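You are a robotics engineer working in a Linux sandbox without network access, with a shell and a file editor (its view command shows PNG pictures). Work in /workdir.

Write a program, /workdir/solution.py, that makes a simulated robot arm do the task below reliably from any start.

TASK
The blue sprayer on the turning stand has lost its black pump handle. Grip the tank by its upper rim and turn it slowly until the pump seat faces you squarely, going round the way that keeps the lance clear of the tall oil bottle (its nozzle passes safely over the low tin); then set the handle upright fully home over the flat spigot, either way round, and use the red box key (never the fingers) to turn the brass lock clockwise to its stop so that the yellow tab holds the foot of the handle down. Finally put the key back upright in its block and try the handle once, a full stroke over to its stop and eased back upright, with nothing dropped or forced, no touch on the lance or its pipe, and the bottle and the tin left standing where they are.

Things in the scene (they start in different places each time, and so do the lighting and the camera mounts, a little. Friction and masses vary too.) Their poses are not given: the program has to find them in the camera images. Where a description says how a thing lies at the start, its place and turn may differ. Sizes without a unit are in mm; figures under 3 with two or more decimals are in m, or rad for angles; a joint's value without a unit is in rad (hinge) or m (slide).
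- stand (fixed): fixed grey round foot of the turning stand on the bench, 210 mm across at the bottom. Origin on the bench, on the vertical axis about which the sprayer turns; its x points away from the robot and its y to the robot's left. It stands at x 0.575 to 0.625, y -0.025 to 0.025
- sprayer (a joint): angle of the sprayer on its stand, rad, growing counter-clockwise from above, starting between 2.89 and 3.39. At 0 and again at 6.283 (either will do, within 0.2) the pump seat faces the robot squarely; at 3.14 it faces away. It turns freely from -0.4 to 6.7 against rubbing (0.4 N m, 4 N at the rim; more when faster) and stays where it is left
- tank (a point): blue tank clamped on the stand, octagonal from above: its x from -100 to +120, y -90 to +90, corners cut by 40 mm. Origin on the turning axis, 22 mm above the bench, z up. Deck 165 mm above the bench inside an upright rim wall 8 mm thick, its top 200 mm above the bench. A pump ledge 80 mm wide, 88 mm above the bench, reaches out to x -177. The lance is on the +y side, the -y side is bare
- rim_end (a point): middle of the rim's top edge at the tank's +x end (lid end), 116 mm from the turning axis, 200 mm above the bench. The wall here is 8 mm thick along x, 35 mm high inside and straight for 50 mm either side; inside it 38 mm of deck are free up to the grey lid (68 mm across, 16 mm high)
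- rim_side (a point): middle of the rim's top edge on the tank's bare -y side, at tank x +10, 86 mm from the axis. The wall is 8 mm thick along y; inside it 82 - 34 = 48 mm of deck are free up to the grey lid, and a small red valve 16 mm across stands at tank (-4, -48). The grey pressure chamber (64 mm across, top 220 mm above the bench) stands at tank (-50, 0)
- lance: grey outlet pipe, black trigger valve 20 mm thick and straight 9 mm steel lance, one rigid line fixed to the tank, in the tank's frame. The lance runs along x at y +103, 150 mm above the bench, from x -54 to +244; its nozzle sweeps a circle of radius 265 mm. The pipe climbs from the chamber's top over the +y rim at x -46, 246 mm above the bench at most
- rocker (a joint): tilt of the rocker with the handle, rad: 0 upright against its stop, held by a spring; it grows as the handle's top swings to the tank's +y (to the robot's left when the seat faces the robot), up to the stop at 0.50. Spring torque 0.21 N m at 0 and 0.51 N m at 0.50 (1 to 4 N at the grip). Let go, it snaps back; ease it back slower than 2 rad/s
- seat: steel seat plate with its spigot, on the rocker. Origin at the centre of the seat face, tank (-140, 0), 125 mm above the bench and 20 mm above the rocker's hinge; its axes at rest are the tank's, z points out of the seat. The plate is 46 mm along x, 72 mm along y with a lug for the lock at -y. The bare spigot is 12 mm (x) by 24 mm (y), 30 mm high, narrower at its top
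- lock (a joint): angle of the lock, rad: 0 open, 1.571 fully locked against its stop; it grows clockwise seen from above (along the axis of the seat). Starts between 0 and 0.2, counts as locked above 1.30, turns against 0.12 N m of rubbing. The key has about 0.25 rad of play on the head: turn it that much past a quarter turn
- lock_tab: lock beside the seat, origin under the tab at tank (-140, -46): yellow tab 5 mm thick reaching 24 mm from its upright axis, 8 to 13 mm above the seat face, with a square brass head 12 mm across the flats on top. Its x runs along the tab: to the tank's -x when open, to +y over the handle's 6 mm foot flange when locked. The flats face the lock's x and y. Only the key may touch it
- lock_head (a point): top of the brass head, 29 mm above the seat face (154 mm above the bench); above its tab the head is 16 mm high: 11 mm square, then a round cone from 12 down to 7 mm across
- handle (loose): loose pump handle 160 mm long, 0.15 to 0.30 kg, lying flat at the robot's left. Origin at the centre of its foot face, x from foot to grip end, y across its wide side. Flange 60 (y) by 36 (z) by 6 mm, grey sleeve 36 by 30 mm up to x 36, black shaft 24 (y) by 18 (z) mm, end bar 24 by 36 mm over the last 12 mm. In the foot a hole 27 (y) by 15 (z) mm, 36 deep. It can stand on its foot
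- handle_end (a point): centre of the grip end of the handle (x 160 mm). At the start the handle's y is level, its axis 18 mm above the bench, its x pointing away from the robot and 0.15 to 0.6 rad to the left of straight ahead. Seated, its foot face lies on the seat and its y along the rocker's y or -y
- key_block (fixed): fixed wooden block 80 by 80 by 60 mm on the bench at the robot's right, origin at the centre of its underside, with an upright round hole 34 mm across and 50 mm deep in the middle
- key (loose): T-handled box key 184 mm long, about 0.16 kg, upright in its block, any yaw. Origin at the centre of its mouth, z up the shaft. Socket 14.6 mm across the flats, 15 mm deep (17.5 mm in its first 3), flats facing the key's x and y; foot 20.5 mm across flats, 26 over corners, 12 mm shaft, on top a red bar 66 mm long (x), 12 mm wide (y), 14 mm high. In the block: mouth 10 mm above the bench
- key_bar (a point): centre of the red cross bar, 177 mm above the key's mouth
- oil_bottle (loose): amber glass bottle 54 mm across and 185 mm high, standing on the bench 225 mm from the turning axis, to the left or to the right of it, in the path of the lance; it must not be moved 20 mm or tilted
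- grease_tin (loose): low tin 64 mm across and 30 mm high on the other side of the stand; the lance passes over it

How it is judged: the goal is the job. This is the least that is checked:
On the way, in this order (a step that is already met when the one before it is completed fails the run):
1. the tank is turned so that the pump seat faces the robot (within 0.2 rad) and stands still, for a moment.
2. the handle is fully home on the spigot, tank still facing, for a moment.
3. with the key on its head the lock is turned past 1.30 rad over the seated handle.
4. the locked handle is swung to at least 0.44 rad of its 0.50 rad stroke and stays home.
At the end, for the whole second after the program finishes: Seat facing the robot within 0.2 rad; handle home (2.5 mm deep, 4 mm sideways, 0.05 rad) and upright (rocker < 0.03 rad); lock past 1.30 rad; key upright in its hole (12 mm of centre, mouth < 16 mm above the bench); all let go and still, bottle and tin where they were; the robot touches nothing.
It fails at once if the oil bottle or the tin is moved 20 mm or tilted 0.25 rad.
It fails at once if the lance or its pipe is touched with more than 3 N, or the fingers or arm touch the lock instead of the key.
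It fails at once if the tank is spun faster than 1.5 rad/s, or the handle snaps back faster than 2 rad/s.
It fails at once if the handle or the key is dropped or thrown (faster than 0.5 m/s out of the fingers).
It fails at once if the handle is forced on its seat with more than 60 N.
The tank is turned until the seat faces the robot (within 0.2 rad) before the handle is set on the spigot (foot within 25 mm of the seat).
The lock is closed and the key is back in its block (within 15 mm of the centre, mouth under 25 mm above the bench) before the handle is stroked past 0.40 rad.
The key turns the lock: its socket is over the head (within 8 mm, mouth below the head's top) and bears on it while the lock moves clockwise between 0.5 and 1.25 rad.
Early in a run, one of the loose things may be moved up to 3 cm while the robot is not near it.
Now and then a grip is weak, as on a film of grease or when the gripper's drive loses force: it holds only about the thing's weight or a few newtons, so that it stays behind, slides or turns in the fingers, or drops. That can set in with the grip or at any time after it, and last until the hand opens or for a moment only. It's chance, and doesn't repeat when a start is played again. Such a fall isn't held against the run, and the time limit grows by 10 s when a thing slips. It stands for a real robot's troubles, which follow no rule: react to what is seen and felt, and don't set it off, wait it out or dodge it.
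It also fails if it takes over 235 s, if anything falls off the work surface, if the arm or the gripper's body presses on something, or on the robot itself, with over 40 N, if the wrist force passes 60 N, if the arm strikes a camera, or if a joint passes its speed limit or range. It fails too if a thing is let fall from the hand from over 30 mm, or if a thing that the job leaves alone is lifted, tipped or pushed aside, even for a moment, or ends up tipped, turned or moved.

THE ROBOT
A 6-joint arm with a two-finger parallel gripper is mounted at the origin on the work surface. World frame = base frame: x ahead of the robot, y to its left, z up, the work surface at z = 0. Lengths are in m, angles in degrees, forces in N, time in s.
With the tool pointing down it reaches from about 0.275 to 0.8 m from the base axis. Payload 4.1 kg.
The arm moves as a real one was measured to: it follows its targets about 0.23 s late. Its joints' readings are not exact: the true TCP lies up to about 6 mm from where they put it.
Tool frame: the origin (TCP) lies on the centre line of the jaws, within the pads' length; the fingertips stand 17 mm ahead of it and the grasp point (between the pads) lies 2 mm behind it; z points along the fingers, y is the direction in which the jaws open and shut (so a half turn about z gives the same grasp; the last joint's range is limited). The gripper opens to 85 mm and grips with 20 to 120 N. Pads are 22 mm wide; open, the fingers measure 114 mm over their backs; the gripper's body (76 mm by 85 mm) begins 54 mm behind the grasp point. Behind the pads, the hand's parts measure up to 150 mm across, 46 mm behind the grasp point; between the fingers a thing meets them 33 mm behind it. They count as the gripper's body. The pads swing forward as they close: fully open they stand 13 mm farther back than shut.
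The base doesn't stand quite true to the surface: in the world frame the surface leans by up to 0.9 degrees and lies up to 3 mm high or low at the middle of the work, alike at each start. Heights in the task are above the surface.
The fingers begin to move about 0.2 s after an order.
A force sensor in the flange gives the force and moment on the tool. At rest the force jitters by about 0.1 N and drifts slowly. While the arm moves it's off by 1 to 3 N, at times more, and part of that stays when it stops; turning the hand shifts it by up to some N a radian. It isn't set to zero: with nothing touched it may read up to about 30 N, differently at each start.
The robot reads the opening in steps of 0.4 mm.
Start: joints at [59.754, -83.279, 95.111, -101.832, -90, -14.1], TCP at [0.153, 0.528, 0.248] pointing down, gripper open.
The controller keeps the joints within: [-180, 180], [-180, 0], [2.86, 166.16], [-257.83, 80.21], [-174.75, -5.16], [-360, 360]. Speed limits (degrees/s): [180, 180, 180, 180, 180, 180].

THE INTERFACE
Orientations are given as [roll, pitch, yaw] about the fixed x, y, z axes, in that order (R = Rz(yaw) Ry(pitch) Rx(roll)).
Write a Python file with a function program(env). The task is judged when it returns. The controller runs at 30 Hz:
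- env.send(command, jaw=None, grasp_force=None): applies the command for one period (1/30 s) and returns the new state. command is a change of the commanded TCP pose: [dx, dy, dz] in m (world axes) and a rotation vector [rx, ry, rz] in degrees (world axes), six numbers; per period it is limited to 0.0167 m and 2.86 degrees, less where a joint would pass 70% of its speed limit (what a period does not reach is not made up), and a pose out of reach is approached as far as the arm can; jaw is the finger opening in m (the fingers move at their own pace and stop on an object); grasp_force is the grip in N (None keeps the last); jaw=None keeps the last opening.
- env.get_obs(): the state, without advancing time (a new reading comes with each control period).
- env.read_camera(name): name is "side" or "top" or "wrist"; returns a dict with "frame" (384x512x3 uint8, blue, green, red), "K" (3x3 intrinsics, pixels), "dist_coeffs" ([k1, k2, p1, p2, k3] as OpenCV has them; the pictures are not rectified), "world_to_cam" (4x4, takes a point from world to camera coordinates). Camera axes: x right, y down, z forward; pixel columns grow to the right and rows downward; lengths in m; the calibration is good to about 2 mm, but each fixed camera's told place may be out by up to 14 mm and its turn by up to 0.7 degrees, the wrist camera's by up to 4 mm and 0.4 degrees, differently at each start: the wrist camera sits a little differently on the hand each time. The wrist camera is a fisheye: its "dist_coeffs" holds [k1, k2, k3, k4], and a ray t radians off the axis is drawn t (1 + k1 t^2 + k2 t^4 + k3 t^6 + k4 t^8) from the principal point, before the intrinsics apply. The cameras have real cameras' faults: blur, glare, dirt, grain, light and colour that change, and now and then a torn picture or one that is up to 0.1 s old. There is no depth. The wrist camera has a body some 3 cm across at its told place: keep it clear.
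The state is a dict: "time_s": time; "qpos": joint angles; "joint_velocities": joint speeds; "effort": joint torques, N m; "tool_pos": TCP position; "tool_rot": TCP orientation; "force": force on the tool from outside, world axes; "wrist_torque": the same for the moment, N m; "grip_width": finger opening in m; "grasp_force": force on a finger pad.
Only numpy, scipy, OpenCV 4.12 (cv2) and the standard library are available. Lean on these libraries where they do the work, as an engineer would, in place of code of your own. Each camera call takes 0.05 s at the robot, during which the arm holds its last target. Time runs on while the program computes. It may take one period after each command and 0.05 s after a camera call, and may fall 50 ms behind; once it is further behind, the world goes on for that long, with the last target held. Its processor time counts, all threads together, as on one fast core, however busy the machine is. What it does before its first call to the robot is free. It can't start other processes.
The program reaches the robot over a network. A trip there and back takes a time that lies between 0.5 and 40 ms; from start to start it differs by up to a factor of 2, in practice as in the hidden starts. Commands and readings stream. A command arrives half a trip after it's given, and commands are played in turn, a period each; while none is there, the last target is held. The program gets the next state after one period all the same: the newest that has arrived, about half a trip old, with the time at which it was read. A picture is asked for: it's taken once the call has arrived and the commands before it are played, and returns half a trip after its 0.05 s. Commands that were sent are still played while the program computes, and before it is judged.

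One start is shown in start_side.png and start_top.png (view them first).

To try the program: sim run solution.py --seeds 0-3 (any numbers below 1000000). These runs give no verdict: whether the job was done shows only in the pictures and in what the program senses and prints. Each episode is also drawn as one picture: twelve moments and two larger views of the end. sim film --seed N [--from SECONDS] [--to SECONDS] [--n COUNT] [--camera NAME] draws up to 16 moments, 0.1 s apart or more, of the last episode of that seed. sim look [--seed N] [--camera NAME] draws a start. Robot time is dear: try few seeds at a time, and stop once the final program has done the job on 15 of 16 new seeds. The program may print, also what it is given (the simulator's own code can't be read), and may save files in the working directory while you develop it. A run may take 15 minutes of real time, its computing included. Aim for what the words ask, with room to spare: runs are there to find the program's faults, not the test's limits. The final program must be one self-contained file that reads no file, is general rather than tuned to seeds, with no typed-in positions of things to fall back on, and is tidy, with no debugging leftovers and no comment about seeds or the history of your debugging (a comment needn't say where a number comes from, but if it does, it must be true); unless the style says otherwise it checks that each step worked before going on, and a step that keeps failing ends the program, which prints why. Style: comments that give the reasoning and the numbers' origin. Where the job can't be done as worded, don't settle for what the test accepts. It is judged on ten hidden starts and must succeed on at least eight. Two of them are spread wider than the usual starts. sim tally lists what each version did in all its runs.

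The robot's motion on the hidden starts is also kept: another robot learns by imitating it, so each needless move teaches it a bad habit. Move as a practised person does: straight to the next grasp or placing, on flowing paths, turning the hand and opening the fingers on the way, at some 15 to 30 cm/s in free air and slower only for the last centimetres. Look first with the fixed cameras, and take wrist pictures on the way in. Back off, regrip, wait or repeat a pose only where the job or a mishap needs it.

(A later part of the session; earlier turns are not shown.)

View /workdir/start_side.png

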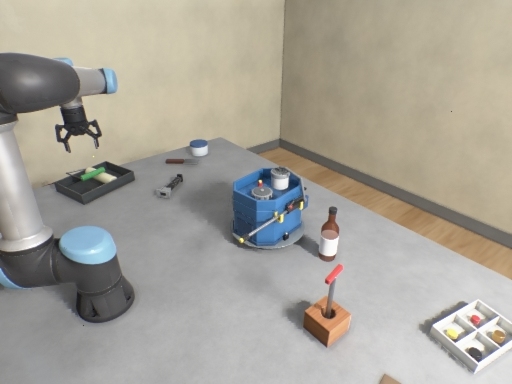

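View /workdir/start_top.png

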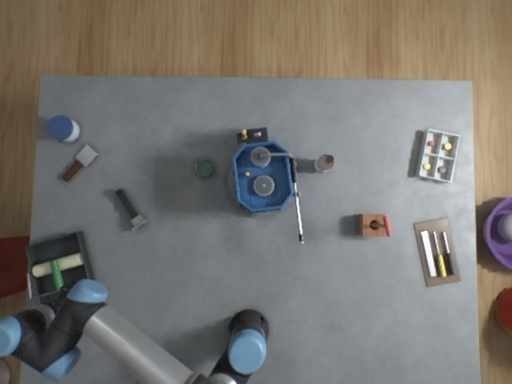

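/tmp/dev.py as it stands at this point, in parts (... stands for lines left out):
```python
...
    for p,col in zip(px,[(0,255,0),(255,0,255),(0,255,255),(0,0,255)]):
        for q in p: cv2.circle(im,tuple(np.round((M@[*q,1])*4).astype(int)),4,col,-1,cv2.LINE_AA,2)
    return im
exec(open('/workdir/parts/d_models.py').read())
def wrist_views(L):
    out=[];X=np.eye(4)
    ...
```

```bash
cd /workdir; python3 - <<'E'
exec(open('/tmp/ed.py').read())
sub('a_base.py','import itertools\n','import itertools\nfrom collections import namedtuple\n')
sub('c_fit.py','''    Returns the pose and the share of the edge points that found an edge.
''','')
sub('c_fit.py','''def fit(view''','''# A fitted pose, the share of its edge points that found an edge, and their mean evidence.
Fit = namedtuple("Fit", "pose found evidence")


def likeliest(view, shape, poses, others=()):
    """Of many similar poses, the one whose edges have the most contrast across them. This is coarse
    (2 pixels either side) but, unlike fit(), holds however far apart the poses are."""
    index = shape.visible(poses[len(poses) // 2], view, [*others, *view.hand_shapes])[0][::3]
    if not len(index):
        raise Failure("the thing looked for is out of sight")
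    poses, points = np.array(poses), shape.points[index]
    here, ahead = (view.project(p @ poses[:, :3, :3].transpose(0, 2, 1) + poses[:, None, :3, 3])
                   for p in (points, points + 1e-3 * shape.tangents[index]))
    across = (ahead - here)[..., ::-1] * [1, -1]
    across *= 2 / (norm(across, axis=2, keepdims=True) + 1e-9)
    a, b = view.sample(here + across), view.sample(here - across)
    contrast = norm(a - b, axis=2) / ((a + b).mean(2) / 2 + 20)
    return poses[np.sqrt(np.minimum(contrast, 0.7)).mean(1).argmax()]


def fit(view''')
sub('c_fit.py','''    change, quality = refine(measure(best, 4), best, np.zeros(6), (1.2, 1.0, 1.0, 1.0))
    return pose @ twist(best + change, pivot), float(quality)''','''    edges = measure(best, 4)
    change, found = refine(edges, best, np.zeros(6), (1.2, 1.0, 1.0, 1.0))
    return Fit(pose @ twist(best + change, pivot), found, edges.support(change[None])[0])''')
sub('e_arm.py','''            seen, quality = fit(view, PADS, hand, [0.003] * 3 + [1e-5] * 3, [0.005] * 3 + [0] * 3)
            if quality > 0.5:''','''            seen = fit(view, PADS, hand, [0.004] * 3 + [1e-5] * 3, [0.005] * 3 + [0] * 3)
            if seen.found > 0.5:''')
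sub('e_arm.py','view.T @ seen @ inv','view.T @ seen.pose @ inv')
sub('e_arm.py','''        target = tool(pose + LEAD * (pose - self.pose) / DT)
''','''        led = pose + LEAD * (pose - self.pose) / DT
        target = tool(led)
''')
sub('e_arm.py','''            self.holding = None
            raise''','''            self.holding, self.pose = None, led  # coast to a stop
            raise''')
sub('e_arm.py','''        self.settle()
        view = View(''','''        self.settle()
        if norm(self.obs["tool_pos"] - self.sent[:3, 3]) > 0.004:  # the controller cut a move short
            self.sent = self.hand
        view = View(''')
sub('e_arm.py','''    def recoil(self''','''    def travel(self, goal, height):
        """Up to a safe height, across while turning the hand, and down on to the goal."""
        if norm(goal[:2] - self.pose[:2]) < 0.05 and norm(goal[3:] - self.pose[3:]) < 0.5:
            return self.glide((goal, FAST))
        up = shifted(self.pose, dz=max(height - self.pose[2], 0))
        over = goal + (up - goal) * [0.12, 0.12, 0, 0.25, 0.25, 0.25]
        over[2] = max(goal[2], height - 0.02)
        self.glide((up, FAST), (over, FAST), (goal, FAST))

    def recoil(self''')
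sub('e_arm.py','''    def release(self''','''    @property
    def weak(self):
        """Whether the gripper's drive has lost its force."""
        return self.obs["grasp_force"] < 0.4 * self.squeeze

    def release(self''')
sub('e_arm.py','''            if self.width > opening - 0.008:''','''            if self.width > opening - 0.006:''')
s=open('parts/d_models.py').read()
s=s[:s.index('SEAT_ON_TANK')]+'''
SEAT_ON_TANK = frame((-0.140, 0, 0.125))
RIM_RADIUS, RIM_HEIGHT = 0.116, 0.200
LOCK_Y = -0.046  # the lock's axis in the seat's frame
KEY_BAR = np.array([0, 0, 0.177])


def mirrored(half):
    """Outline in m about the handle's middle, from its one side in mm."""
    half = np.subtract(half, (80, 0))
    return np.r_[half, half[::-1] * (1, -1)] / 1e3


# The ways a loose thing can lie on the bench. Its "lying frame" has its origin at the foot, x
# along the thing and y level; `rest` is that frame seen from the bench under the foot, and `body`
# the thing's own frame in it. `width` is what the jaws close on, `alongs` where, and `lift` how
# far above the axis the TCP keeps the pads' lower corners (20 mm below it) off the bench.
Lie = namedtuple("Lie", "shape outline rest body width alongs lift")
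HANDLE_FLAT = Lie(HANDLE, mirrored([(0, 30), (6, 30), (6, 18), (36, 18), (36, 12), (160, 12)]),
                  frame((0, 0, 0.018)), np.eye(4), 0.024, (0.09, 0.1, 0.075), 0.008)
HANDLE_ON_EDGE = Lie(HANDLE, mirrored([(0, 18), (6, 18), (6, 15), (36, 15), (36, 9), (148, 9), (148, 18), (160, 18)]),
                     frame((0, 0, 0.030), pitch=np.arctan2(18, 154)), frame(roll=-np.pi / 2), 0.018, (0.1,), 0.008)
KEY_FLAT = Lie(KEY, None, frame((0, 0, 0.010), pitch=0.024), frame(yaw=np.pi / 2, roll=np.pi / 2),
               0.012, (0.115, 0.095), 0.021)
'''
open('parts/d_models.py','w').write(s)
E
cat > parts/f_job.py <<'E'


# ---------------------------------------------------------------- the job
CRUISE = 0.295  # TCP height at which the fingertips clear the pipe (246 mm) by 3 cm
HIGH = 0.37  # and at which they clear the seated handle and a key standing on the lock (323 mm)
LEVEL = 0.008  # rad: spread of the bench's lean (up to 0.9 degrees), as a prior for fits
# Offsets tried when a part stands on top of its mate: rings finer than its 3 mm of play.
PROBES = np.vstack([circle(0.0025, n=4)[[2, 0, 1, 3]], circle(0.0048, n=8)])


def attempts(what, step, recover, tries=4):
    """Run a step; after a mishap recover and run it again. The last mishap ends the job."""
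    for attempt in range(tries):
        try:
            if attempt:
                recover()
            return step()
        except Failure as why:
            if attempt == tries - 1:
                raise Failure(f"{what} keeps failing: {why}") from None
            print(f"{what}: {why}; trying again")


def clearance(pose, opening, obstacles):
    """Least distance from the hand, camera and forearm to upright cylinders (x, y, radius, top)."""
    w = opening / 2
    balls = [(x, s * y, z, r) for s in (1, -1) for x, y, z, r in (  # centres and radii, tool frame
        (0.005, w + 0.004, 0.011, 0.006), (-0.005, w + 0.004, 0.011, 0.006), (0, w + 0.005, -0.010, 0.011),
        (0, w + 0.018, -0.030, 0.015), (0, 0.052, -0.055, 0.018))]
    balls += [(0, 0, z, 0.043) for z in np.arange(-0.085, -0.27, -0.03)] + [(0.068, 0.022, -0.125, 0.022)]
    balls, T, q = np.array(balls), tool(pose), joints(pose)[0]
    left = np.array([-np.sin(q[0]), np.cos(q[0]), 0])
    wrist = T[:3, 3] - 0.2564 * T[:3, 2] - 0.1 * np.cross(T[:3, 2], left)
    elbow = apply(frame((0, 0, 0.163), q[0], q[1]), (0.425, 0, 0))
    arm = np.vstack([wrist, wrist - 0.07 * left, np.linspace(wrist - 0.134 * left, elbow, 7)])
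    centres, radii = np.vstack([apply(T, balls[:, :3]), arm]), np.r_[balls[:, 3], [0.045] * len(arm)]
    obstacles = np.array(obstacles)
    beside = norm(centres[:, None, :2] - obstacles[:, :2], axis=2) - obstacles[:, 2]
    above = centres[:, 2:] - obstacles[:, 3]
    return (np.hypot(np.maximum(beside, 0), np.maximum(above, 0)) - radii[:, None]).min()


def reach_margin(pose):
    """How far the arm is from full stretch (also 8 cm higher up) and from folding on to itself."""
    return min(0.8 - joints(shifted(pose, dz=0.08))[1], joints(pose)[1] - 0.15)


def centred(held, point):
    """A thing's pose in the tool frame after the jaws have closed on it: they turn it square to
    their faces and centre the gripped point between them."""
    axis = held[:3, np.abs(held[1, :3]).argmax()]
    turn = Rotation.align_vectors([[0, np.sign(axis[1]), 0]], [axis])[0].as_rotvec()
    at = apply(held, point)
    return twist([0, -at[1], 0, *turn], at) @ held


def red_bar(plan, where):
    """The key's bar. Its lack of green tells its red from the block's orange."""
    return plan.blob(-plan.green, rectangle(-0.033, 0.033, -0.006, 0.006), np.arange(0, np.pi, 0.13), 0.008, where)


def fit_lying(view, lie, middle, yaw):
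    """Fit a thing lying on the bench, from the point 80 mm along it. The pose is its lying frame."""
    start = frame((*middle, 0), yaw) @ frame((-0.08, 0, 0)) @ lie.rest @ lie.body
    axes = np.kron(np.eye(2), np.abs(lie.body[:3, :3].T))  # from the lying frame's axes to its own
    seen = fit(view, lie.shape, start, axes @ [0.01, 0.01, 0.004, LEVEL, LEVEL, 0.05],
               axes @ [0.014, 0.006, 0.004, 0, 0, 0.05], pivot=apply(inv(lie.body), (0.06, 0, 0)))
    return seen._replace(pose=seen.pose @ inv(lie.body))


class Job:
    """What is known of the scene, and the steps of the task."""

    def __init__(self, env):
        self.env, self.arm = env, Arm(env)
        self.top_error = None  # what the top camera is off by, learnt at the tank
        self.lie = self.lying = None  # how and where the thing to be taken next lies on the bench
        self.fell = False  # whether it got there by falling
        self.held = self.grip_point = None  # pose of the thing in the tool frame; where it is gripped
        self.seated = self.locked = False
        self.key_at = "block"  # or "lock", "bench", "hand"

    def say(self, text):
        print(f"{self.arm.obs['time_s']:5.1f} s  {text}")

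    def run(self):
        self.arm.calibrate_camera()
        attempts("finding the sprayer", self.survey, lambda: self.arm.wait(0.2))
        self.arm.jaw = 0.032  # the inner finger then keeps 11 mm from the lid
        self.arm.glide((self.at_rim(self.angle, 0.07), FAST))
        attempts("turning the tank", self.turn_tank, self.leave_rim, 5)
        attempts("finding the handle", self.find_handle, self.look_from_above)
        attempts("fitting the handle", self.fit_handle, self.recover_handle, 7)
        attempts("locking the handle", self.lock_handle, self.recover_key, 8)
        attempts("trying the handle", self.try_handle, self.leave_handle)
        self.say("done")

    # ------------------------------------------------------------ finding things from above
    def look_from_above(self):
        self.overview = View(self.env.read_camera("top"))
        if self.top_error is not None:
            self.overview.T = self.overview.T @ frame((*self.top_error, 0))
        return self.overview

    def survey(self):
        """Tank, key block, tin and bottle. The thresholds are under half of the least score seen."""
        view = self.look_from_above()
        plan = Plan(view, (0.30, 0.90), (-0.36, 0.36), RIM_HEIGHT, 0.006)
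        *axis, self.angle, blue = plan.blob(plan.blue, octagon() / 1e3, np.pi + np.arange(-0.48, 0.49, 0.08))
        self.tank = frame((*axis, 0), self.angle)
        plan = Plan(view, (0.15, 0.85), (-0.68, -0.05), 0.055, 0.005)
        *block, _, orange = plan.blob(-plan.blue, rectangle(-0.04, 0.04, -0.04, 0.04),
                                      where=plan.distance(axis) > 0.19)
        if blue < 0.08 or orange < 0.08:
            raise Failure("the tank and the key block are not both in sight")
        self.block = frame((*block, 0))
        plan = Plan.around(view, block, 0.06, 0.187, 0.002)
        self.bar_yaw = red_bar(plan, plan.distance(block) < 0.02)[2]

        # The green tin is the surer sight; the bottle must then show on the other side.
        low, high = (Plan.around(view, axis, 0.34, z, 0.005) for z in (0.03, 0.11))
        ring = (np.abs(low.distance(axis) - 0.225) < 0.06) & (np.abs(low.y - axis[1]) > 0.14)
        *tin, _, green = low.blob(low.green, circle(0.03), where=ring)
        across = (high.y - axis[1]) * (tin[1] - axis[1]) < 0
        *bottle, _, red = high.blob(high.red, circle(0.027), where=ring & across & (high.distance(block) > 0.085))
        if green < 0.035 or red < 0.015:
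            raise Failure("cannot tell the bottle from the tin")
        self.tin, self.bottle = np.array(tin), np.array(bottle)
        # The nozzle starts on the robot's side of the tank and must pass round the tin's side.
        self.goal = 2 * np.pi if tin[1] < axis[1] else 0.0

    def find_handle(self):
        """Done after the turn, since a loose thing may have been nudged by then. A tin or bottle
        that the arm now hides keeps its place."""
        view = self.overview
        low, high = Plan.around(view, self.tin, 0.1, 0.03, 0.003), Plan.around(view, self.bottle, 0.1, 0.11, 0.003)
        *tin, _, green = low.blob(low.green, circle(0.03), where=low.distance(self.tin) < 0.04)
        *bottle, _, red = high.blob(high.red, circle(0.027), where=high.distance(self.bottle) < 0.04)
        if green > 0.06:
            self.tin = np.array(tin)
        if red > 0.04:
            self.bottle = np.array(bottle)
        plan = Plan(view, (0.15, 0.85), (0.03, 0.70), 0.027, 0.0035)
        x, y, yaw, score = plan.contour(HANDLE_FLAT.outline, np.arange(-0.25, 1.05, 0.08),
                                        plan.distance(self.tank[:2, 3]) > 0.22)
        if score < 0.02:
            raise Failure("no handle in sight")
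        self.lie, self.lying = HANDLE_FLAT, frame((x, y, 0.018), yaw) @ frame((-0.08, 0, 0))

    def obstacles(self):
        """The scene as upright cylinders: tank, ledge, pipe and lance, then the rest."""
        on_tank = [(0.03, 0, 0.105, 0.2), (-0.01, 0, 0.105, 0.2), (-0.14, 0.005, 0.05, 0.155),
                   (-0.14, -0.05, 0.028, 0.155), (-0.14, 0, 0.025, 0.285 * self.seated)]
        on_tank += [(-0.046, y, 0.02, 0.246) for y in (0, 0.05, 0.1)]
        on_tank += [(x, 0.103, 0.02, 0.165) for x in np.arange(-0.05, 0.26, 0.03)]
        return [*((*apply(self.tank, (x, y, 0))[:2], r, top) for x, y, r, top in on_tank),
                (*self.bottle, 0.027, 0.185), (*self.tin, 0.032, 0.03), (*self.block[:2, 3], 0.055, 0.06),
                (*self.block[:2, 3], 0.035, 0.195 * (self.key_at == "block")), (0, 0, 0.08, 0.23)]

    # ------------------------------------------------------------ 1. turning the tank
    def at_rim(self, angle, height=0.0):
        """Hand over the rim's lid end, jaws across the wall, with the tank at this angle."""
        at = apply(frame(self.tank[:3, 3], angle), (RIM_RADIUS, 0, RIM_HEIGHT + height))
        return np.array([*at, angle - np.pi / 2, 0, 0])

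    def measure_tank(self, spread):
        """Fit the rim in a wrist picture, the tank's angle being known to within `spread`."""
        view, axis = self.arm.look(), self.tank[:2, 3]
        plan = Plan.around(view, axis, 0.2, RIM_HEIGHT, 0.005)
        x, y, angle, _ = plan.blob(plan.blue, octagon() / 1e3, self.angle + np.arange(-spread, spread, 0.06),
                                   where=plan.distance(axis) < (0.055 if self.top_error is None else 0.012))
        seen = fit(view, TANK, frame((x, y, 0), angle), [0.01, 0.01, 0.005, LEVEL, LEVEL, 0.1],
                   [0.012, 0.012, 0, 0, 0, 0.09], pivot=(0, 0, RIM_HEIGHT))
        if seen.found < 0.55:
            raise Failure("the rim is not where it was expected")
        self.angle += wrap(heading(seen.pose) - self.angle)
        self.tank = frame(apply(seen.pose, (0, 0, RIM_HEIGHT)) - (0, 0, RIM_HEIGHT), self.angle)
        self.seat = self.tank @ SEAT_ON_TANK
        if self.top_error is None:
            self.top_error = axis - self.tank[:2, 3]
            for place in (self.tin, self.bottle, self.block[:2, 3]):
                place -= self.top_error

    def turn_tank(self):
        arm = self.arm
        self.measure_tank(0.2 if self.top_error is None else 0.6)
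        # The pads take the top 21 mm of the 35 mm wall.
        arm.glide((self.at_rim(self.angle, 0.03), FAST / 2), (self.at_rim(self.angle, -0.004), NEAR), guard=15)
        arm.grip(40, 0.008)
        wall, start = arm.width, self.angle
        offset = arm.pose[:3] - self.at_rim(start)[:3]
        # 0.7 rad/s is half the limit. The hand gives way across the rim and up and down, for the
        # axis is known only to a few mm and leans; along the rim it drives.
        ramp = np.hanning(27) / np.hanning(27).sum()
        periods = max(1, round(abs(self.goal - start) / 0.7 / DT))
        for share in np.cumsum(np.convolve(np.ones(periods) / periods, ramp)):
            self.angle = start + share * (self.goal - start)
            along, give = np.array([-np.sin(self.angle), np.cos(self.angle), 0]), arm.give(1.3)
            offset += give - along * (along @ give)
            arm.step(shifted(self.at_rim(self.angle), *offset))
            if arm.width > wall + 0.003 or norm(arm.force) > 38:  # a lagging wall prises the jaws open
                raise Failure("the rim slipped in the fingers")
        # Both pictures are taken while the fingers open.
        arm.jaw = 0.032
        arm.step(arm.pose)
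        self.look_from_above()
        self.measure_tank(0.3)
        arm.release(0.032)
        if abs(self.angle - self.goal) > 0.08:
            raise Failure("the tank stayed behind")
        self.say(f"the seat faces the robot, {wrap(self.angle):+.2f} rad off")

    def leave_rim(self):
        self.arm.release(0.032)
        self.arm.glide((np.r_[self.arm.pose[:2], RIM_HEIGHT + 0.07, self.arm.pose[3:]], FAST / 2))

    # ------------------------------------------------------------ taking things from the bench
    def plan_grasp(self, places, tilts, alongs):
        """Choose where and how to take the lying thing so that it can go to one of the places
        (poses of its lying frame) without a regrip. Returns (room, hand pose, place, along, opening).

        The hand leans towards the thing's top end by `tilt`, and so after a quarter turn away from
        it by the rest. Too much tilt is out of reach at the bench, too little folds the arm up.
        """
        obstacles, best = self.obstacles(), (-np.inf,)
        for place, tilt, along, gap in itertools.product(places, np.radians(tilts), alongs, (0.022, 0.012)):
            grasp = tool([along, 0, self.lie.lift, np.pi, -tilt, 0])
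            pose, end = self.arm.pose_of(self.lying @ grasp), self.arm.pose_of(place @ grasp)
            opening = self.lie.width + gap
            room = min(clearance(pose, opening, obstacles), reach_margin(pose), reach_margin(end))
            if self.lie is KEY_FLAT:  # the handle's place, among the obstacles, is known to be roomy enough
                room = min(room, clearance(end, opening, obstacles))
            if room > best[0] + 0.002:
                best = room, pose, place, along, opening
            if room > 0.02:
                break
        return best

    def choose_grasp(self, places):
        """Straight to one of the places or, from a tight spot, first to where the handle lay."""
        best = self.plan_grasp(places, (45, 38, 30, 22), self.lie.alongs)
        if best[0] < 0 and self.fell:
            relay = self.plan_grasp([self.free_spot @ self.lie.rest], (0, 20, -20, 40, -40), (0.09, 0.06, 0.125))
            if relay[0] > best[0]:
                best = relay
        if best[0] < -0.006:  # the model of the hand errs on the large side by about this much
            raise Failure("there is no room to take it")
        return best[1:]

    def see_lying(self, view, lies, near, radius, yaws):
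        """Find a thing on the bench whose middle is within `radius` of a point."""
        plan = Plan.around(view, near, radius + 0.12, 0.008 if KEY_FLAT in lies else 0.027, 0.0025 + radius / 200)
        where, found = plan.distance(near) < radius, []
        if KEY_FLAT in lies:
            x, y, yaw, score = red_bar(plan, (plan.distance(near) < radius + 0.1)
                                       & (plan.distance(self.tank[:2, 3]) > 0.1))
            starts = [(KEY_FLAT, (x - 0.097 * np.cos(a), y - 0.097 * np.sin(a)), a)
                      for a in (yaw + np.pi / 2, yaw - np.pi / 2) if score > 0.05]
        else:
            peaks = [(lie, *plan.contour(lie.outline, yaws, where)) for lie in lies]
            # After a fall either end may be the foot, and it is the fit that tells.
            starts = [(lie, (x, y), yaw + flip) for lie, x, y, yaw, score in peaks
                      for flip in (0, np.pi)[:len(lies)] if score > 0 or radius < 0.1]
        for lie, middle, yaw in starts:
            try:
                found.append((fit_lying(view, lie, middle, yaw), lie))
            except Failure:  # hidden by the hand
                pass
        seen, lie = max(found, key=lambda f: f[0].evidence, default=(None, None))
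        if seen is None or seen.found < 0.55:
            raise Failure("it is not to be seen on the bench")
        self.lie, self.lying = lie, seen.pose

    def seek_fallen(self, lies):
        """Look round from above the place of the fall; if that fails, from the next side."""
        arm, self.fell = self.arm, True
        self.looks += 1
        side = (0, 0.15, -0.15)[self.looks % 3]
        spot = self.fell_at + (0, side)
        spot *= np.clip(norm(spot) - 0.03, 0.33, 0.7) / norm(spot)
        arm.travel(arm.pose_of(tool([*spot, HIGH, np.pi, 0, 0])), HIGH)
        self.see_lying(arm.look(), lies, self.fell_at, 0.25, np.arange(0, 2 * np.pi, 0.12))

    def take_lying(self, places):
        """Pick the thing up from the bench. Returns the place it is bound for."""
        arm = self.arm
        pose, _, _, arm.jaw = self.choose_grasp(places)
        arm.travel(shifted(pose, dz=0.07), HIGH if self.fell else CRUISE)
        lies = (HANDLE_FLAT, HANDLE_ON_EDGE) if self.fell and self.lie is not KEY_FLAT else (self.lie,)
        self.see_lying(arm.look(), lies, apply(self.lying, (0.08, 0, 0))[:2], 0.05,
                       heading(self.lying) + np.arange(-0.2, 0.21, 0.05))
        if not self.fell:
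            self.free_spot = self.lying @ inv(self.lie.rest)
        pose, place, along, opening = self.choose_grasp(places)
        if norm(pose[3:] - arm.pose[3:]) > 0.6:
            raise Failure("it lies otherwise than it seemed to")
        arm.jaw = opening
        arm.glide((shifted(pose, dz=0.03), FAST / 2), (shifted(pose, dz=0.008), NEAR), (pose, NEAR / 2), guard=12)
        if self.lie is KEY_FLAT:  # the thin shaft needs the very tips, so feel for the bench
            arm.tare()
            arm.lower(arm.pose[2], [0, 0.012], [0.01, 0.01])
            arm.glide((shifted(arm.pose, dz=0.0025), NEAR), blend=0.2)
        arm.grip(100, self.lie.width)
        self.take(self.lying @ self.lie.body, apply(inv(self.lie.body), (along, 0, 0)))
        if place[2, 0] < 0.5:  # still lying there: only on its way to more room
            arm.travel(shifted(self.hand_for(place @ self.lie.body), dz=0.012), HIGH)
            arm.tare()
            arm.lower(arm.pose[2], [0, 0.02], [0.012, 0.012])
            arm.release(opening)
            self.lying = place
            return self.take_lying(places)
        return place @ self.lie.body

    def take(self, pose, grip_point):
        """Note that the fingers now hold the thing that was at this pose."""
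        self.arm.holding, self.grip_point = self.arm.width, grip_point
        self.held = centred(inv(tool(self.arm.pose)) @ pose, grip_point)
        self.fell_at = None

    def note_fall(self):
        """Open the empty hand, and remember where it was when the thing left it."""
        if self.fell_at is None:
            self.fell_at, self.looks = self.arm.obs["tool_pos"][:2].copy(), -1
        self.arm.release(0.046)

    def hand_for(self, place):
        """Hand pose that puts the thing in the fingers at this place."""
        return self.arm.pose_of(place @ inv(self.held))

    # ------------------------------------------------------------ putting one part on another
    def measure_seat(self, view, shape, height_error, others=()):
        seen = fit(view, shape, self.seat, [0.01, 0.01, height_error, LEVEL, LEVEL, 0.03],
                   [0.012, 0.012, 1.5 * height_error, 0, 0, 0], others)
        if seen.found < 0.55:
            raise Failure("the seat is not where it was expected")
        self.seat = frame(seen.pose[:3, 3], heading(seen.pose))

    def mate(self, place, height, depths, speeds, home, dodge):
        """Lower the held part from `height` above its place. Whenever it stands on something,
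        dodge(times it has stood at this depth before) moves it aside. It is on when it stands within
        home[0] of its place, or within home[1] and dodging has got it no deeper."""
        arm = self.arm
        start = shifted(self.hand_for(place), dz=height)
        arm.glide((shifted(start, dz=0.006), FAST / 3), (start, NEAR / 2), blend=0.45)
        arm.tare()
        lowest, stood = np.inf, 0
        while True:
            touched = arm.lower(start[2], depths, speeds)
            left = height + arm.pose[2] - start[2]
            lowest, stood = (left, 0) if left < lowest - 0.002 else (lowest, stood + 1)
            if not touched or left < home[stood > 0]:
                return
            if stood == len(PROBES):
                raise Failure("it would not go on")
            dodge(stood)

    def feel_about(self, stood):
        """The spigot narrows in steps of 2 mm, which do not guide a foot that lands on one. So lift
        it a hair and try beside; a wall felt on the way says that the middle is the other way."""
        arm = self.arm
        if not stood:
            self.stood_at = arm.pose[:2].copy()
        arm.glide((shifted(arm.pose, dz=0.0015), NEAR), blend=0.2)
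        arm.settle()
        wall = arm.slide(self.stood_at + PROBES[stood])
        if wall is not None:
            arm.slide(arm.pose[:2] + 0.0037 * wall)  # a step's width and half the play

    def follow_cone(self, stood):
        """The head's cone, or the corner the socket stands on, pushes the key towards the middle.
        That is under a newton, but on a lever of 0.43 m it shows well in the sensor's moment. The
        key's mouth yields 1 mm per N; a further millimetre brings it within the socket's play."""
        arm = self.arm
        arm.wait(0.1)
        push = np.array([-arm.moment[1], arm.moment[0]]) / 0.43
        way = np.clip(push + np.clip(push / 0.15, -1, 1), -3, 3) / 1e3
        turn = 0.07 * (1, -2, 1)[(stood - 1) % 3] if stood else 0.0  # in case the flats are askew
        arm.glide((arm.pose + (*way, 0.001, turn, 0, 0), NEAR / 3), blend=0.2)

    # ------------------------------------------------------------ 2. the handle
    def fit_handle(self):
        arm = self.arm
        if self.seated:
            return
        if not arm.holding:
            # One that fell on its edge is gripped across its narrow side, and goes on from the right.
            self.take_lying(lambda: [self.seat @ UPRIGHT @ inv(self.lie.body)])
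            hover = self.over_seat()
            if self.fell:
                arm.glide((np.r_[arm.pose[:2], HIGH, arm.pose[3:]], FAST),
                          (np.r_[hover[:2] - (0.03, 0), HIGH - 0.02, hover[3:]], FAST), (hover, FAST / 2))
            else:  # up and a little back, away from the bottle; upright by the time it is beside the seat
                up = shifted(arm.pose, *-0.04 * self.lying[:2, 0], 0.12)
                arm.glide((up, FAST), (shifted(hover, -0.025, 0.08, 0.01), FAST), (hover, FAST / 2))
        view = arm.look()
        self.measure_seat(view, SEAT, 0.004, [(HANDLE, self.measure_held_handle(view))])
        # Slow where it can strike: on the spigot's steps (30 to 22 mm up) and on the seat.
        self.mate(self.seat @ UPRIGHT, 0.035, [0, 0.015, 0.019, 0.026, 0.030, 0.040],
                  [0.012, 0.012, 0.03, 0.03, 0.009, 0.009], (0.006, 0.012), self.feel_about)
        # In a weak grip the hand would have slid down the handle without feeling the spigot.
        foot = self.measure_held_handle(arm.look())
        if foot[2, 3] - self.seat[2, 3] > 0.014:
            raise Failure("it has slid in the fingers and is not home")
        arm.release(self.lie.width + 0.022)
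        self.seated = True
        self.say("the handle is home")

    def over_seat(self):
        """The foot 30 mm over the spigot, which then shows in the picture beneath it."""
        return shifted(self.hand_for(self.seat @ UPRIGHT), dz=0.06)

    def measure_held_handle(self, view):
        """Fit the handle in the fingers, where it can slide and turn between the pads."""
        across = np.eye(3)[np.abs(self.held[1, :3]).argmax()]
        along = np.array([1.0, 0, 0])
        deep = 1 - across - along
        slips = [view.hand @ self.held @ twist([*(slide * along), *(turn * across)], self.grip_point)
                 for slide in np.linspace(-0.06, 0.06, 41) for turn in np.linspace(-0.45, 0.45, 31)]
        fits = [fit(view, HANDLE, start, [*(0.003 - 0.002 * across), *(0.01 + 0.02 * across)],
                    [*(0.007 * along + 0.006 * deep), *(0.07 * across)], pivot=self.grip_point)
                for start in (view.hand @ self.held, likeliest(view, HANDLE, slips))]
        seen = fits[int(fits[1].evidence > 1.05 * fits[0].evidence)]  # no slip, unless clearly so
        if seen.found < 0.5:
            raise Failure("it is not to be seen in the fingers")
        self.held = inv(view.hand) @ seen.pose
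        self.grip_point = along * apply(inv(self.held), (0, 0, 0))
        return seen.pose

    def recover_handle(self):
        arm = self.arm
        if arm.holding:  # lift it off the spigot, and look and try again
            hover = self.over_seat()
            return arm.glide((np.r_[arm.pose[:2], hover[2], arm.pose[3:]], NEAR), (hover, NEAR))
        first = self.fell_at is None
        self.note_fall()
        if first and arm.pose[2] < 0.13:  # it hardly left the bench, so look again from the same place
            self.fell = self.fell or arm.obs["tool_pos"][2] > 0.075
            return
        if first and norm(self.fell_at - self.seat[:2, 3]) < 0.03 and self.regrip_on_seat():
            return
        self.seek_fallen((HANDLE_FLAT, HANDLE_ON_EDGE))

    def regrip_on_seat(self):
        """If the handle has dropped on to the spigot it is home, or else is taken again there."""
        arm = self.arm
        grasp = inv(self.held)
        arm.glide((shifted(arm.pose, *-0.05 * tool(arm.pose)[:3, 2]), FAST / 2))
        view, home = arm.look(), self.seat @ UPRIGHT
        perches = [home @ twist([up, 0, 0, 0, a, b]) for up in (0, 0.022, 0.026)
                   for a in np.linspace(-0.21, 0.21, 15) for b in np.linspace(-0.21, 0.21, 15)]
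        seen = fit(view, HANDLE, likeliest(view, HANDLE, perches), [0.003, 0.002, 0.002, 0.05, 0.03, 0.03],
                   [0.004, 0.003, 0.003, 0, 0.02, 0.02])
        if seen.found < 0.75:
            return False
        self.seated = seen.pose[2, 3] - self.seat[2, 3] < 0.008
        if not self.seated:
            arm.glide((arm.pose_of(seen.pose @ grasp), NEAR), guard=12)
            arm.grip(100, self.lie.width)
            self.take(seen.pose, self.grip_point)
            self.recover_handle()
        return True

    # ------------------------------------------------------------ 3. the lock
    def lock_handle(self):
        arm = self.arm
        if self.key_at == "bench":
            self.rescue_key()
        if not self.locked:
            if not arm.holding:
                self.pick_key()
            self.turn_lock()
        if self.key_at != "block":
            if not arm.holding:
                self.pick_key()
            self.return_key()
        self.check_lock_and_key()

    def key_stand(self):
        """Where the key's mouth is when it stands in its block or on the lock's head."""
        return apply(self.block, (0, 0, 0.01)) if self.key_at == "block" else apply(self.seat, (0, LOCK_Y, 0.014))

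    def pick_key(self):
        """Take the standing key by its bar."""
        arm, in_block = self.arm, self.key_at == "block"
        # Either way round will do: that nearer to the hand's yaws at the seat and at the lock.
        middle = arm.pose[3] + wrap(np.pi + 0.35 - arm.pose[3])
        yaw = middle + wrap(self.bar_yaw - middle, np.pi)
        hover = np.array([*self.key_stand() + (0, 0, 0.24), yaw, 0, 0])
        arm.jaw = 0.05
        if arm.pose[4] > 0.3 and norm(arm.pose[:2] - self.seat[:2, 3]) < 0.08:
            # Coming from the handle: off it along the fingers, and round it on the robot's side.
            back = shifted(arm.pose, *-0.075 * tool(arm.pose)[:3, 2])
            aside = back + 0.3 * (hover - back)
            aside[[0, 2]] = back[0], CRUISE
            arm.glide((back, FAST), (aside, FAST), (hover, FAST))
        else:
            arm.travel(hover, HIGH)

        view, hides = arm.look(), []
        if in_block:
            self.measure_block(view)
            hides = [(BLOCK, self.block)]
        # The mouth is taken to be in the middle; the bar shows the yaw and any lean.
        mouth = self.key_stand()
        plan = Plan.around(view, mouth, 0.1, mouth[2] + 0.171, 0.002)
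        x, y, turn, red = red_bar(plan, plan.distance(mouth) < 0.05)
        lean = np.array([mouth[1] - y, x - mouth[0], 0]) / 0.177
        key = twist([*mouth, *lean * (norm(lean) > 0.04)]) @ frame(yaw=yaw + wrap(turn - yaw, np.pi))
        seen = fit(view, KEY, key, [0.0005, 0.0005, 0.001, 0.02, 0.02, 0.1], [0, 0, 0, 0.04, 0.04, 0.12], hides)
        if red < 0.045 or seen.found < 0.5:
            if self.fell_at is not None:
                self.key_at = "bench"
            raise Failure("the key does not stand there")
        # The bar in the middle of the pads, whose tips then hold the shaft too.
        key, leaning = seen.pose, seen.pose[2, 2] < np.cos(0.04)
        grip = apply(key, KEY_BAR - (0, 0, 0.005))
        T = (key if leaning else frame(yaw=heading(key))) @ frame(roll=np.pi)
        T[:3, 3] = grip
        pose = arm.pose_of(T)
        arm.jaw = 0.036
        arm.glide((shifted(pose, *-0.035 * T[:3, 2]), FAST / 2), (pose, NEAR), guard=12)
        arm.grip(80, 0.012)
        self.take(key, KEY_BAR)
        self.bar_yaw, self.key_at = heading(key), "hand"
        if leaning:
            arm.glide((self.hand_for(frame(mouth + (0, 0, 0.002), heading(key))), NEAR))

    def measure_block(self, view):
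        centre = self.block[:2, 3]
        plan = Plan.around(view, centre, 0.11, 0.06, 0.003)
        x, y, turn, _ = plan.blob(-plan.blue, rectangle(-0.04, 0.04, -0.04, 0.04), np.arange(-0.75, 0.8, 0.15),
                                  where=plan.distance(centre) < 0.04)
        seen = fit(view, BLOCK, frame((x, y, 0), turn), [0.01, 0.01, 0.005, LEVEL, LEVEL, 0.1],
                   [0.01, 0.01, 0, 0, 0, 0.1], pivot=(0, 0, 0.06))
        if seen.found < 0.5:
            raise Failure("the key block is not where it was expected")
        self.block = frame(apply(seen.pose, (0, 0, 0.06)) - (0, 0, 0.06), heading(seen.pose))

    def measure_held_key(self, view):
        """Seen end-on, the key is better known from its pick than from a picture, which is good to
        about 4 mm along it. So only a clear slide out of the fingers is believed."""
        key = view.hand @ self.held
        seen = fit(view, KEY, key, [1e-4, 7e-4, 0.01, 1e-4, 1e-4, 0.01], [0, 0, 0.02, 0, 0, 0])
        slide = (inv(key) @ seen.pose)[2, 3]
        if slide < -0.005:
            self.held = self.held @ frame((0, 0, slide))
        return view.hand @ self.held

    def lock_angle(self, view):
        """Direction of the yellow tab, clockwise from open."""
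        angles, radii = np.meshgrid(np.arange(-0.6, 2.2, 0.05), np.arange(0.012, 0.023, 0.002))
        ring = np.dstack([-radii * np.cos(angles), LOCK_Y + radii * np.sin(angles), np.full_like(radii, 0.013)])
        b, g, r = cv2.split(np.log(view.sample(view.project(apply(self.seat, ring))) + 8))
        yellow = ((g + r) / 2 - b).mean(0)
        weight = np.maximum(yellow - (yellow.max() + yellow.min()) / 2, 0)
        return float(weight @ angles[0] / (weight.sum() + 1e-9))

    def key_on_lock(self, angle):
        """The key fully on the head of the lock at this angle. The hand starts with the camera on
        the side away from the handle, and ends with it towards the robot."""
        return self.seat @ frame((0, LOCK_Y, 0.014), -np.pi / 2 - angle)

    def turn_lock(self):
        arm = self.arm
        # The mouth 2 cm over the head and off to the robot's side, so that the key does not hide it.
        hover = shifted(self.hand_for(self.key_on_lock(0.1)), -0.05, -0.01, 0.035)
        if norm(arm.pose[:2] - hover[:2]) < 0.1:
            arm.glide((np.r_[arm.pose[:2], hover[2], arm.pose[3:]], NEAR), (hover, FAST / 2))
        else:  # straight up out of the hole, then on up over the bottle's top
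            out = shifted(arm.pose, dz=0.09)
            high = out + (hover - out) * [0.1, 0.1, 0, 0.3, 0.3, 0.3] + (0, 0, 0.105, 0, 0, 0)
            arm.glide((shifted(arm.pose, dz=0.02), NEAR), (out, FAST), (high, FAST), (hover, FAST))
        view = arm.look()
        self.measure_seat(view, UNLOCKED, 0.0015, [(KEY, self.measure_held_key(view)), (HANDLE, self.seat @ UPRIGHT)])
        # An untouched lock is at 0 to 0.2 rad, so 0.1 is always within the key's play.
        angle = self.lock_angle(view) if self.lock_tried else 0.1
        # The lead-in meets the head's cone 15 mm above home and the flats meet 7 mm above; the
        # key's height is known to about 3 mm.
        self.mate(self.key_on_lock(angle), 0.02, [0, 0.015, 0.028], [0.014, 0.012, 0.009],
                  (-0.01 if self.lock_tried else 0.0025, 0.006), self.follow_cone)
        arm.glide((shifted(arm.pose, dz=0.0012), NEAR), blend=0.2)
        self.lock_tried = True

        # Under the lock's rubbing the play measures 0.43 rad rather than 0.25. At the stop the moment
        # rises by only 0.06 N m, and 0.2 rad later the socket would ride over the head's corners.
        # So the turn ends at the first rise, felt against the stretch just before it.
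        due = np.pi / 2 - angle + 0.43
        turned, rate, felt = 0.0, 0.0, []
        while turned < due + 0.13:
            rate = min(rate + 2.5 * DT, np.interp(due - turned, [0.2, 0.45], [0.3, 0.9]))
            self.turn_key(rate * DT)
            turned += rate * DT
            felt.append(arm.moment[2])
            if arm.width > arm.holding + 0.002:
                raise Failure("the key turns in the fingers")
            if turned > due - 0.15 and len(felt) > 10 and np.mean(felt[-3:]) - np.median(felt[-22:-7]) > 0.03:
                break
        for share in np.hanning(14) / np.hanning(14).sum():
            self.turn_key(-0.3 * share)  # back into the play, so that the key lifts off freely
        # The sensor drifts as the hand turns; the rubbing (0.12 N m) shows as the drop on letting up.
        if np.mean(felt[-3:]) - arm.moment[2] < 0.05:
            raise Failure("the key did not bear on the lock")
        self.locked = True
        self.say("the lock is at its stop")

    def turn_key(self, angle):
        """Clockwise about the upright through the key's mouth. Turning shifts the force reading by
        up to 12 N, so the hand gives way only beyond that."""
        arm = self.arm
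        mouth = (tool(arm.pose) @ self.held)[:3, 3]
        at = apply(twist([*arm.give(2, 12)[:2], 0, 0, 0, -angle], mouth), arm.pose[:3])
        arm.step(np.r_[at, arm.pose[3] - angle, arm.pose[4:]])

    def return_key(self):
        arm = self.arm
        self.bar_yaw = heading(tool(arm.pose) @ self.held)
        place = frame(apply(self.block, (0, 0, 0.01)), self.bar_yaw)
        hover = shifted(self.hand_for(place), dz=0.075)  # the mouth 25 mm over the block
        if norm(arm.pose[:2] - hover[:2]) < 0.05:
            arm.glide((np.r_[arm.pose[:2], hover[2], arm.pose[3:]], NEAR), (hover, NEAR))
        else:  # straight off the head, and over the bottle's top until nearly there
            off = np.r_[arm.pose[:2], self.seat[2, 3] + 0.245, arm.pose[3:]]
            high = off + 0.85 * (hover - off)
            high[2] = hover[2] + 0.12
            arm.glide((arm.pose + 0.25 * (off - arm.pose), NEAR), (off, FAST), (high, FAST), (hover, FAST))
        self.measure_held_key(arm.look())
        self.put_in_block(place)

    def put_in_block(self, place):
        """Slow at the lip of the hole (50 mm above its floor) and for the last 9 mm."""
        self.mate(place, 0.056, [0, 0.008, 0.014, 0.038, 0.047, 0.064],
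                  [0.022, 0.022, 0.06, 0.06, 0.012, 0.012], (0.03, 0.03), self.feel_about)
        self.arm.release(0.04)
        self.key_at = "block"
        self.say("the key is in its block")

    def check_lock_and_key(self):
        """From over the handle, on the way to the stroke: the tab is across and the key stands."""
        arm, hover = self.arm, self.on_handle(0, 0.20)
        arm.jaw = 0.046
        if norm(arm.pose[:2] - hover[:2]) > 0.15 and arm.pose[2] < 0.22:
            arm.glide((shifted(arm.pose, dz=0.07), FAST), (shifted(hover, dy=-0.08), FAST), (hover, FAST))
        else:
            arm.travel(hover, HIGH)
        view = arm.look()
        self.measure_seat(view, SEATED, 0.0007)
        angle = self.lock_angle(view)
        self.say(f"the tab stands at {angle:.2f} rad")
        if angle < 1.38:  # the reading is good to about 0.05 rad
            self.locked = False
            raise Failure("the lock is not closed")
        plan = Plan.around(self.look_from_above(), self.block[:2, 3], 0.06, 0.187, 0.002)
        if red_bar(plan, plan.distance(self.block[:2, 3]) < 0.016)[3] < 0.03 and not self.key_straightened:
            self.key_straightened = True
            self.pick_key()
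            self.return_key()
            self.check_lock_and_key()

    def recover_key(self):
        arm = self.arm
        at_lock = norm(arm.pose[:2] - apply(self.seat, (0, LOCK_Y, 0))[:2]) < 0.03
        if arm.holding and self.key_at == "hand":
            if at_lock and (arm.weak or arm.width > arm.holding + 0.002) and arm.pose[2] < self.seat[2, 3] + 0.192:
                self.bar_yaw, self.key_at = heading(tool(arm.pose) @ self.held), "lock"  # leave it standing there
                self.note_fall()
            elif not self.locked:  # a fresh grip in the block restores what is known of the key
                self.return_key()
            return
        if self.key_at == "hand":
            at_block = norm(arm.pose[:2] - self.block[:2, 3]) < 0.03
            self.bar_yaw = heading(tool(arm.pose) @ self.held)
            self.key_at = "block" if at_block else "lock" if at_lock else "bench"
            self.note_fall()
        elif self.key_at == "bench" and self.fell_at is None:
            self.note_fall()
        arm.release(0.046)

    def rescue_key(self):
        """A fallen key is taken by its shaft like the handle, stood in its block, and left there."""
        arm = self.arm
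        self.seek_fallen((KEY_FLAT,))
        mouth = apply(self.block, (0, 0, 0.01))
        ahead = np.arctan2(mouth[1], mouth[0])
        place = self.take_lying(lambda: [frame(mouth, ahead + turn) @ UPRIGHT for turn in (0, 0.6, -0.6, 1.2, -1.2)])
        arm.travel(shifted(self.hand_for(place), dz=0.08), HIGH)
        view = arm.look()
        seen = fit(view, KEY, view.hand @ self.held, [0.001, 0.003, 0.003, 0.03, 0.01, 0.1],
                   [0, 0.005, 0.008, 0.06, 0, 0], pivot=self.grip_point)
        self.held = inv(view.hand) @ seen.pose
        self.put_in_block(place)
        self.bar_yaw = heading(place)
        arm.glide((shifted(arm.pose, *-0.08 * tool(arm.pose)[:3, 2]), FAST / 2))

    # ------------------------------------------------------------ 4. the trial stroke
    def on_handle(self, swing, height=0.143):
        """Hand over the handle's top 17 mm, swung with it about the hinge 20 mm under the seat."""
        return self.arm.pose_of(self.seat @ twist([0, 0, 0, -swing, 0, 0], (0, 0, -0.02))
                                @ tool([0, 0, height, np.pi, 0, 0]))

    def try_handle(self):
        arm = self.arm
        arm.glide((self.on_handle(0, 0.175), FAST / 2), (self.on_handle(0), NEAR), guard=15)
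        arm.grip(70, 0.024)
        width, offset = arm.width, arm.pose[:3] - self.on_handle(0)[:3]

        def swing_to(swing, press):
            """The hand leans on the handle, or the spring (0.51 N m) would tip the foot over the edge
            of its flange (30 mm out) and up against the tab. Sideways it leads."""
            offset[0] += arm.give(2)[0]
            offset[2] = max(offset[2] + np.clip(2 * GIVE * (arm.force[2] - press), -0.01, 0.01) * DT, -0.005)
            arm.step(shifted(self.on_handle(swing), *offset))
            if len(LOG['steps'])%3==0:print(f"{swing:.3f}", np.round(arm.force,1), np.round(arm.moment,2), round(arm.width,4), np.round(offset*1e3,1))

        swing, rate, loose = 0.0, 0.0, False
        while swing < 0.55 and norm(arm.force) < 32 and not loose:
            rate = min(rate + 1.2 * DT, np.interp(swing, [0.38, 0.48], [0.45, 0.12]))
            swing += rate * DT
            swing_to(swing, 15)
            loose = arm.width > width + 0.002
        periods = round(np.interp(swing, [0, 0.5], [10, 52]))  # back at no more than 0.5 rad/s
        for u in np.linspace(0, np.pi, periods):
            swing_to(swing * (1 + np.cos(u)) / 2, np.interp(u, [2.2, 3.0], [15, 3]))
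        arm.release(0.046)
        if loose or swing < 0.5:
            raise Failure("the stroke was cut short")
        self.leave_handle()
        if abs(heading(self.seat)) > 0.17 or self.lock_angle(self.last_view) < 1.33:
            self.say("warning: the tank or the lock has moved")

    def leave_handle(self):
        """Let go and lift clear, and see how the seat stands now."""
        arm = self.arm
        arm.release(0.046)
        arm.glide((self.on_handle(0, 0.20), FAST))
        self.last_view = arm.look()
        self.measure_seat(self.last_view, SEATED, 0.0007)
        self.say(f"the seat is {heading(self.seat):+.2f} rad off, the tab at {self.lock_angle(self.last_view):.2f} rad")


def program(env):
    try:
        Job(env).run()
    except Failure as why:
        print("Stopped:", why)
E
python3 - <<'E'
exec(open('/tmp/ed.py').read())
f='f_job.py'
sub(f,"best = self.plan_grasp(places, (45","best = self.plan_grasp(places(), (45")
sub(f,"self.seated = self.locked = False","self.fell_at, self.looks = None, 0  # where it left the hand, and how often it was looked for\n        self.seated = self.locked = self.lock_tried = self.key_straightened = False")
sub(f,"0.008 if KEY_FLAT in lies else 0.027","0.008 if lies[0] is KEY_FLAT else 0.027")
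sub(f,"        if KEY_FLAT in lies:","        if lies[0] is KEY_FLAT:")
E
cat >> parts/log.py <<'E'
np.set_printoptions(precision=2, suppress=True, linewidth=200)
_mate, _lower, _look = Job.mate, Arm.lower, Arm.look
def mate(s, place, height, *a):
    A = s.arm; A._start = shifted(s.hand_for(place), dz=0)
    _mate(s, place, height, *a)
    if TRUTH and height < .05:
        p0 = A.pose.copy(); key = height < .03
        A.glide((shifted(p0, dz=.003), NEAR), blend=.2); A.wait(.3); c = A.pose.copy(); out = []
        for ax in (0, 1):
            w = []
            for sg in (1, -1):
                for i in range(60):
                    d = np.zeros(6); d[ax] = sg * .0002; A.step(A.pose + d)
                    f = np.array([-A.moment[1], A.moment[0]]) / .43 if key else A.force
                    if -sg * f[ax] > (.8 if key else 2): break
                w.append(A.obs['tool_pos'][ax]); A.recoil(0); A.pose[2] = c[2]
            c[ax] = np.mean(w); A.glide((c, NEAR), blend=.2); out += [(c[ax] - A._start[ax]) * 1e3, (w[0] - w[1]) * 1e3]
        print('TRUTH', 'key' if key else 'handle', np.array(out), 'z %.1f' % ((p0[2] - A._start[2]) * 1e3))
        LOG.setdefault('truth', []).append((key, tool(np.r_[c[:2], p0[2:]]), len(LOG['notes'])))
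        A.glide((np.r_[c[:2], p0[2:]], NEAR / 4), blend=.3)
    A._start = None
def lower(s, *a):
    r = _lower(s, *a)
    if getattr(s, '_start', None) is not None: print('%5.1f    lower' % s.obs['time_s'], r, (s.pose - s._start)[:3] * 1e3, 'F', s.force, 'M', s.moment)
    return r
Job.mate, Arm.lower = mate, lower
_pg = Job.plan_grasp
def pg(s, *a):
    r = _pg(s, *a); print('      plan room %.3f pitch %.0f along %.3f open %.3f' % (r[0], np.degrees(r[1][4]), r[3], r[4]), s.lying[:3, 3] * 1e3, '%.2f' % heading(s.lying), s.lie.width); return r
Job.plan_grasp = pg
E
cat > build.sh <<'E'
cd /workdir; cat parts/[a-f]_*.py > solution.py; (cat solution.py; echo "TRUTH=${1:-0}"; cat parts/log.py $2) > dev.py
E
sh build.sh 1;  sim run dev.py --seeds 1-4 > /tmp/out.txt; cat /tmp/out.txt
```

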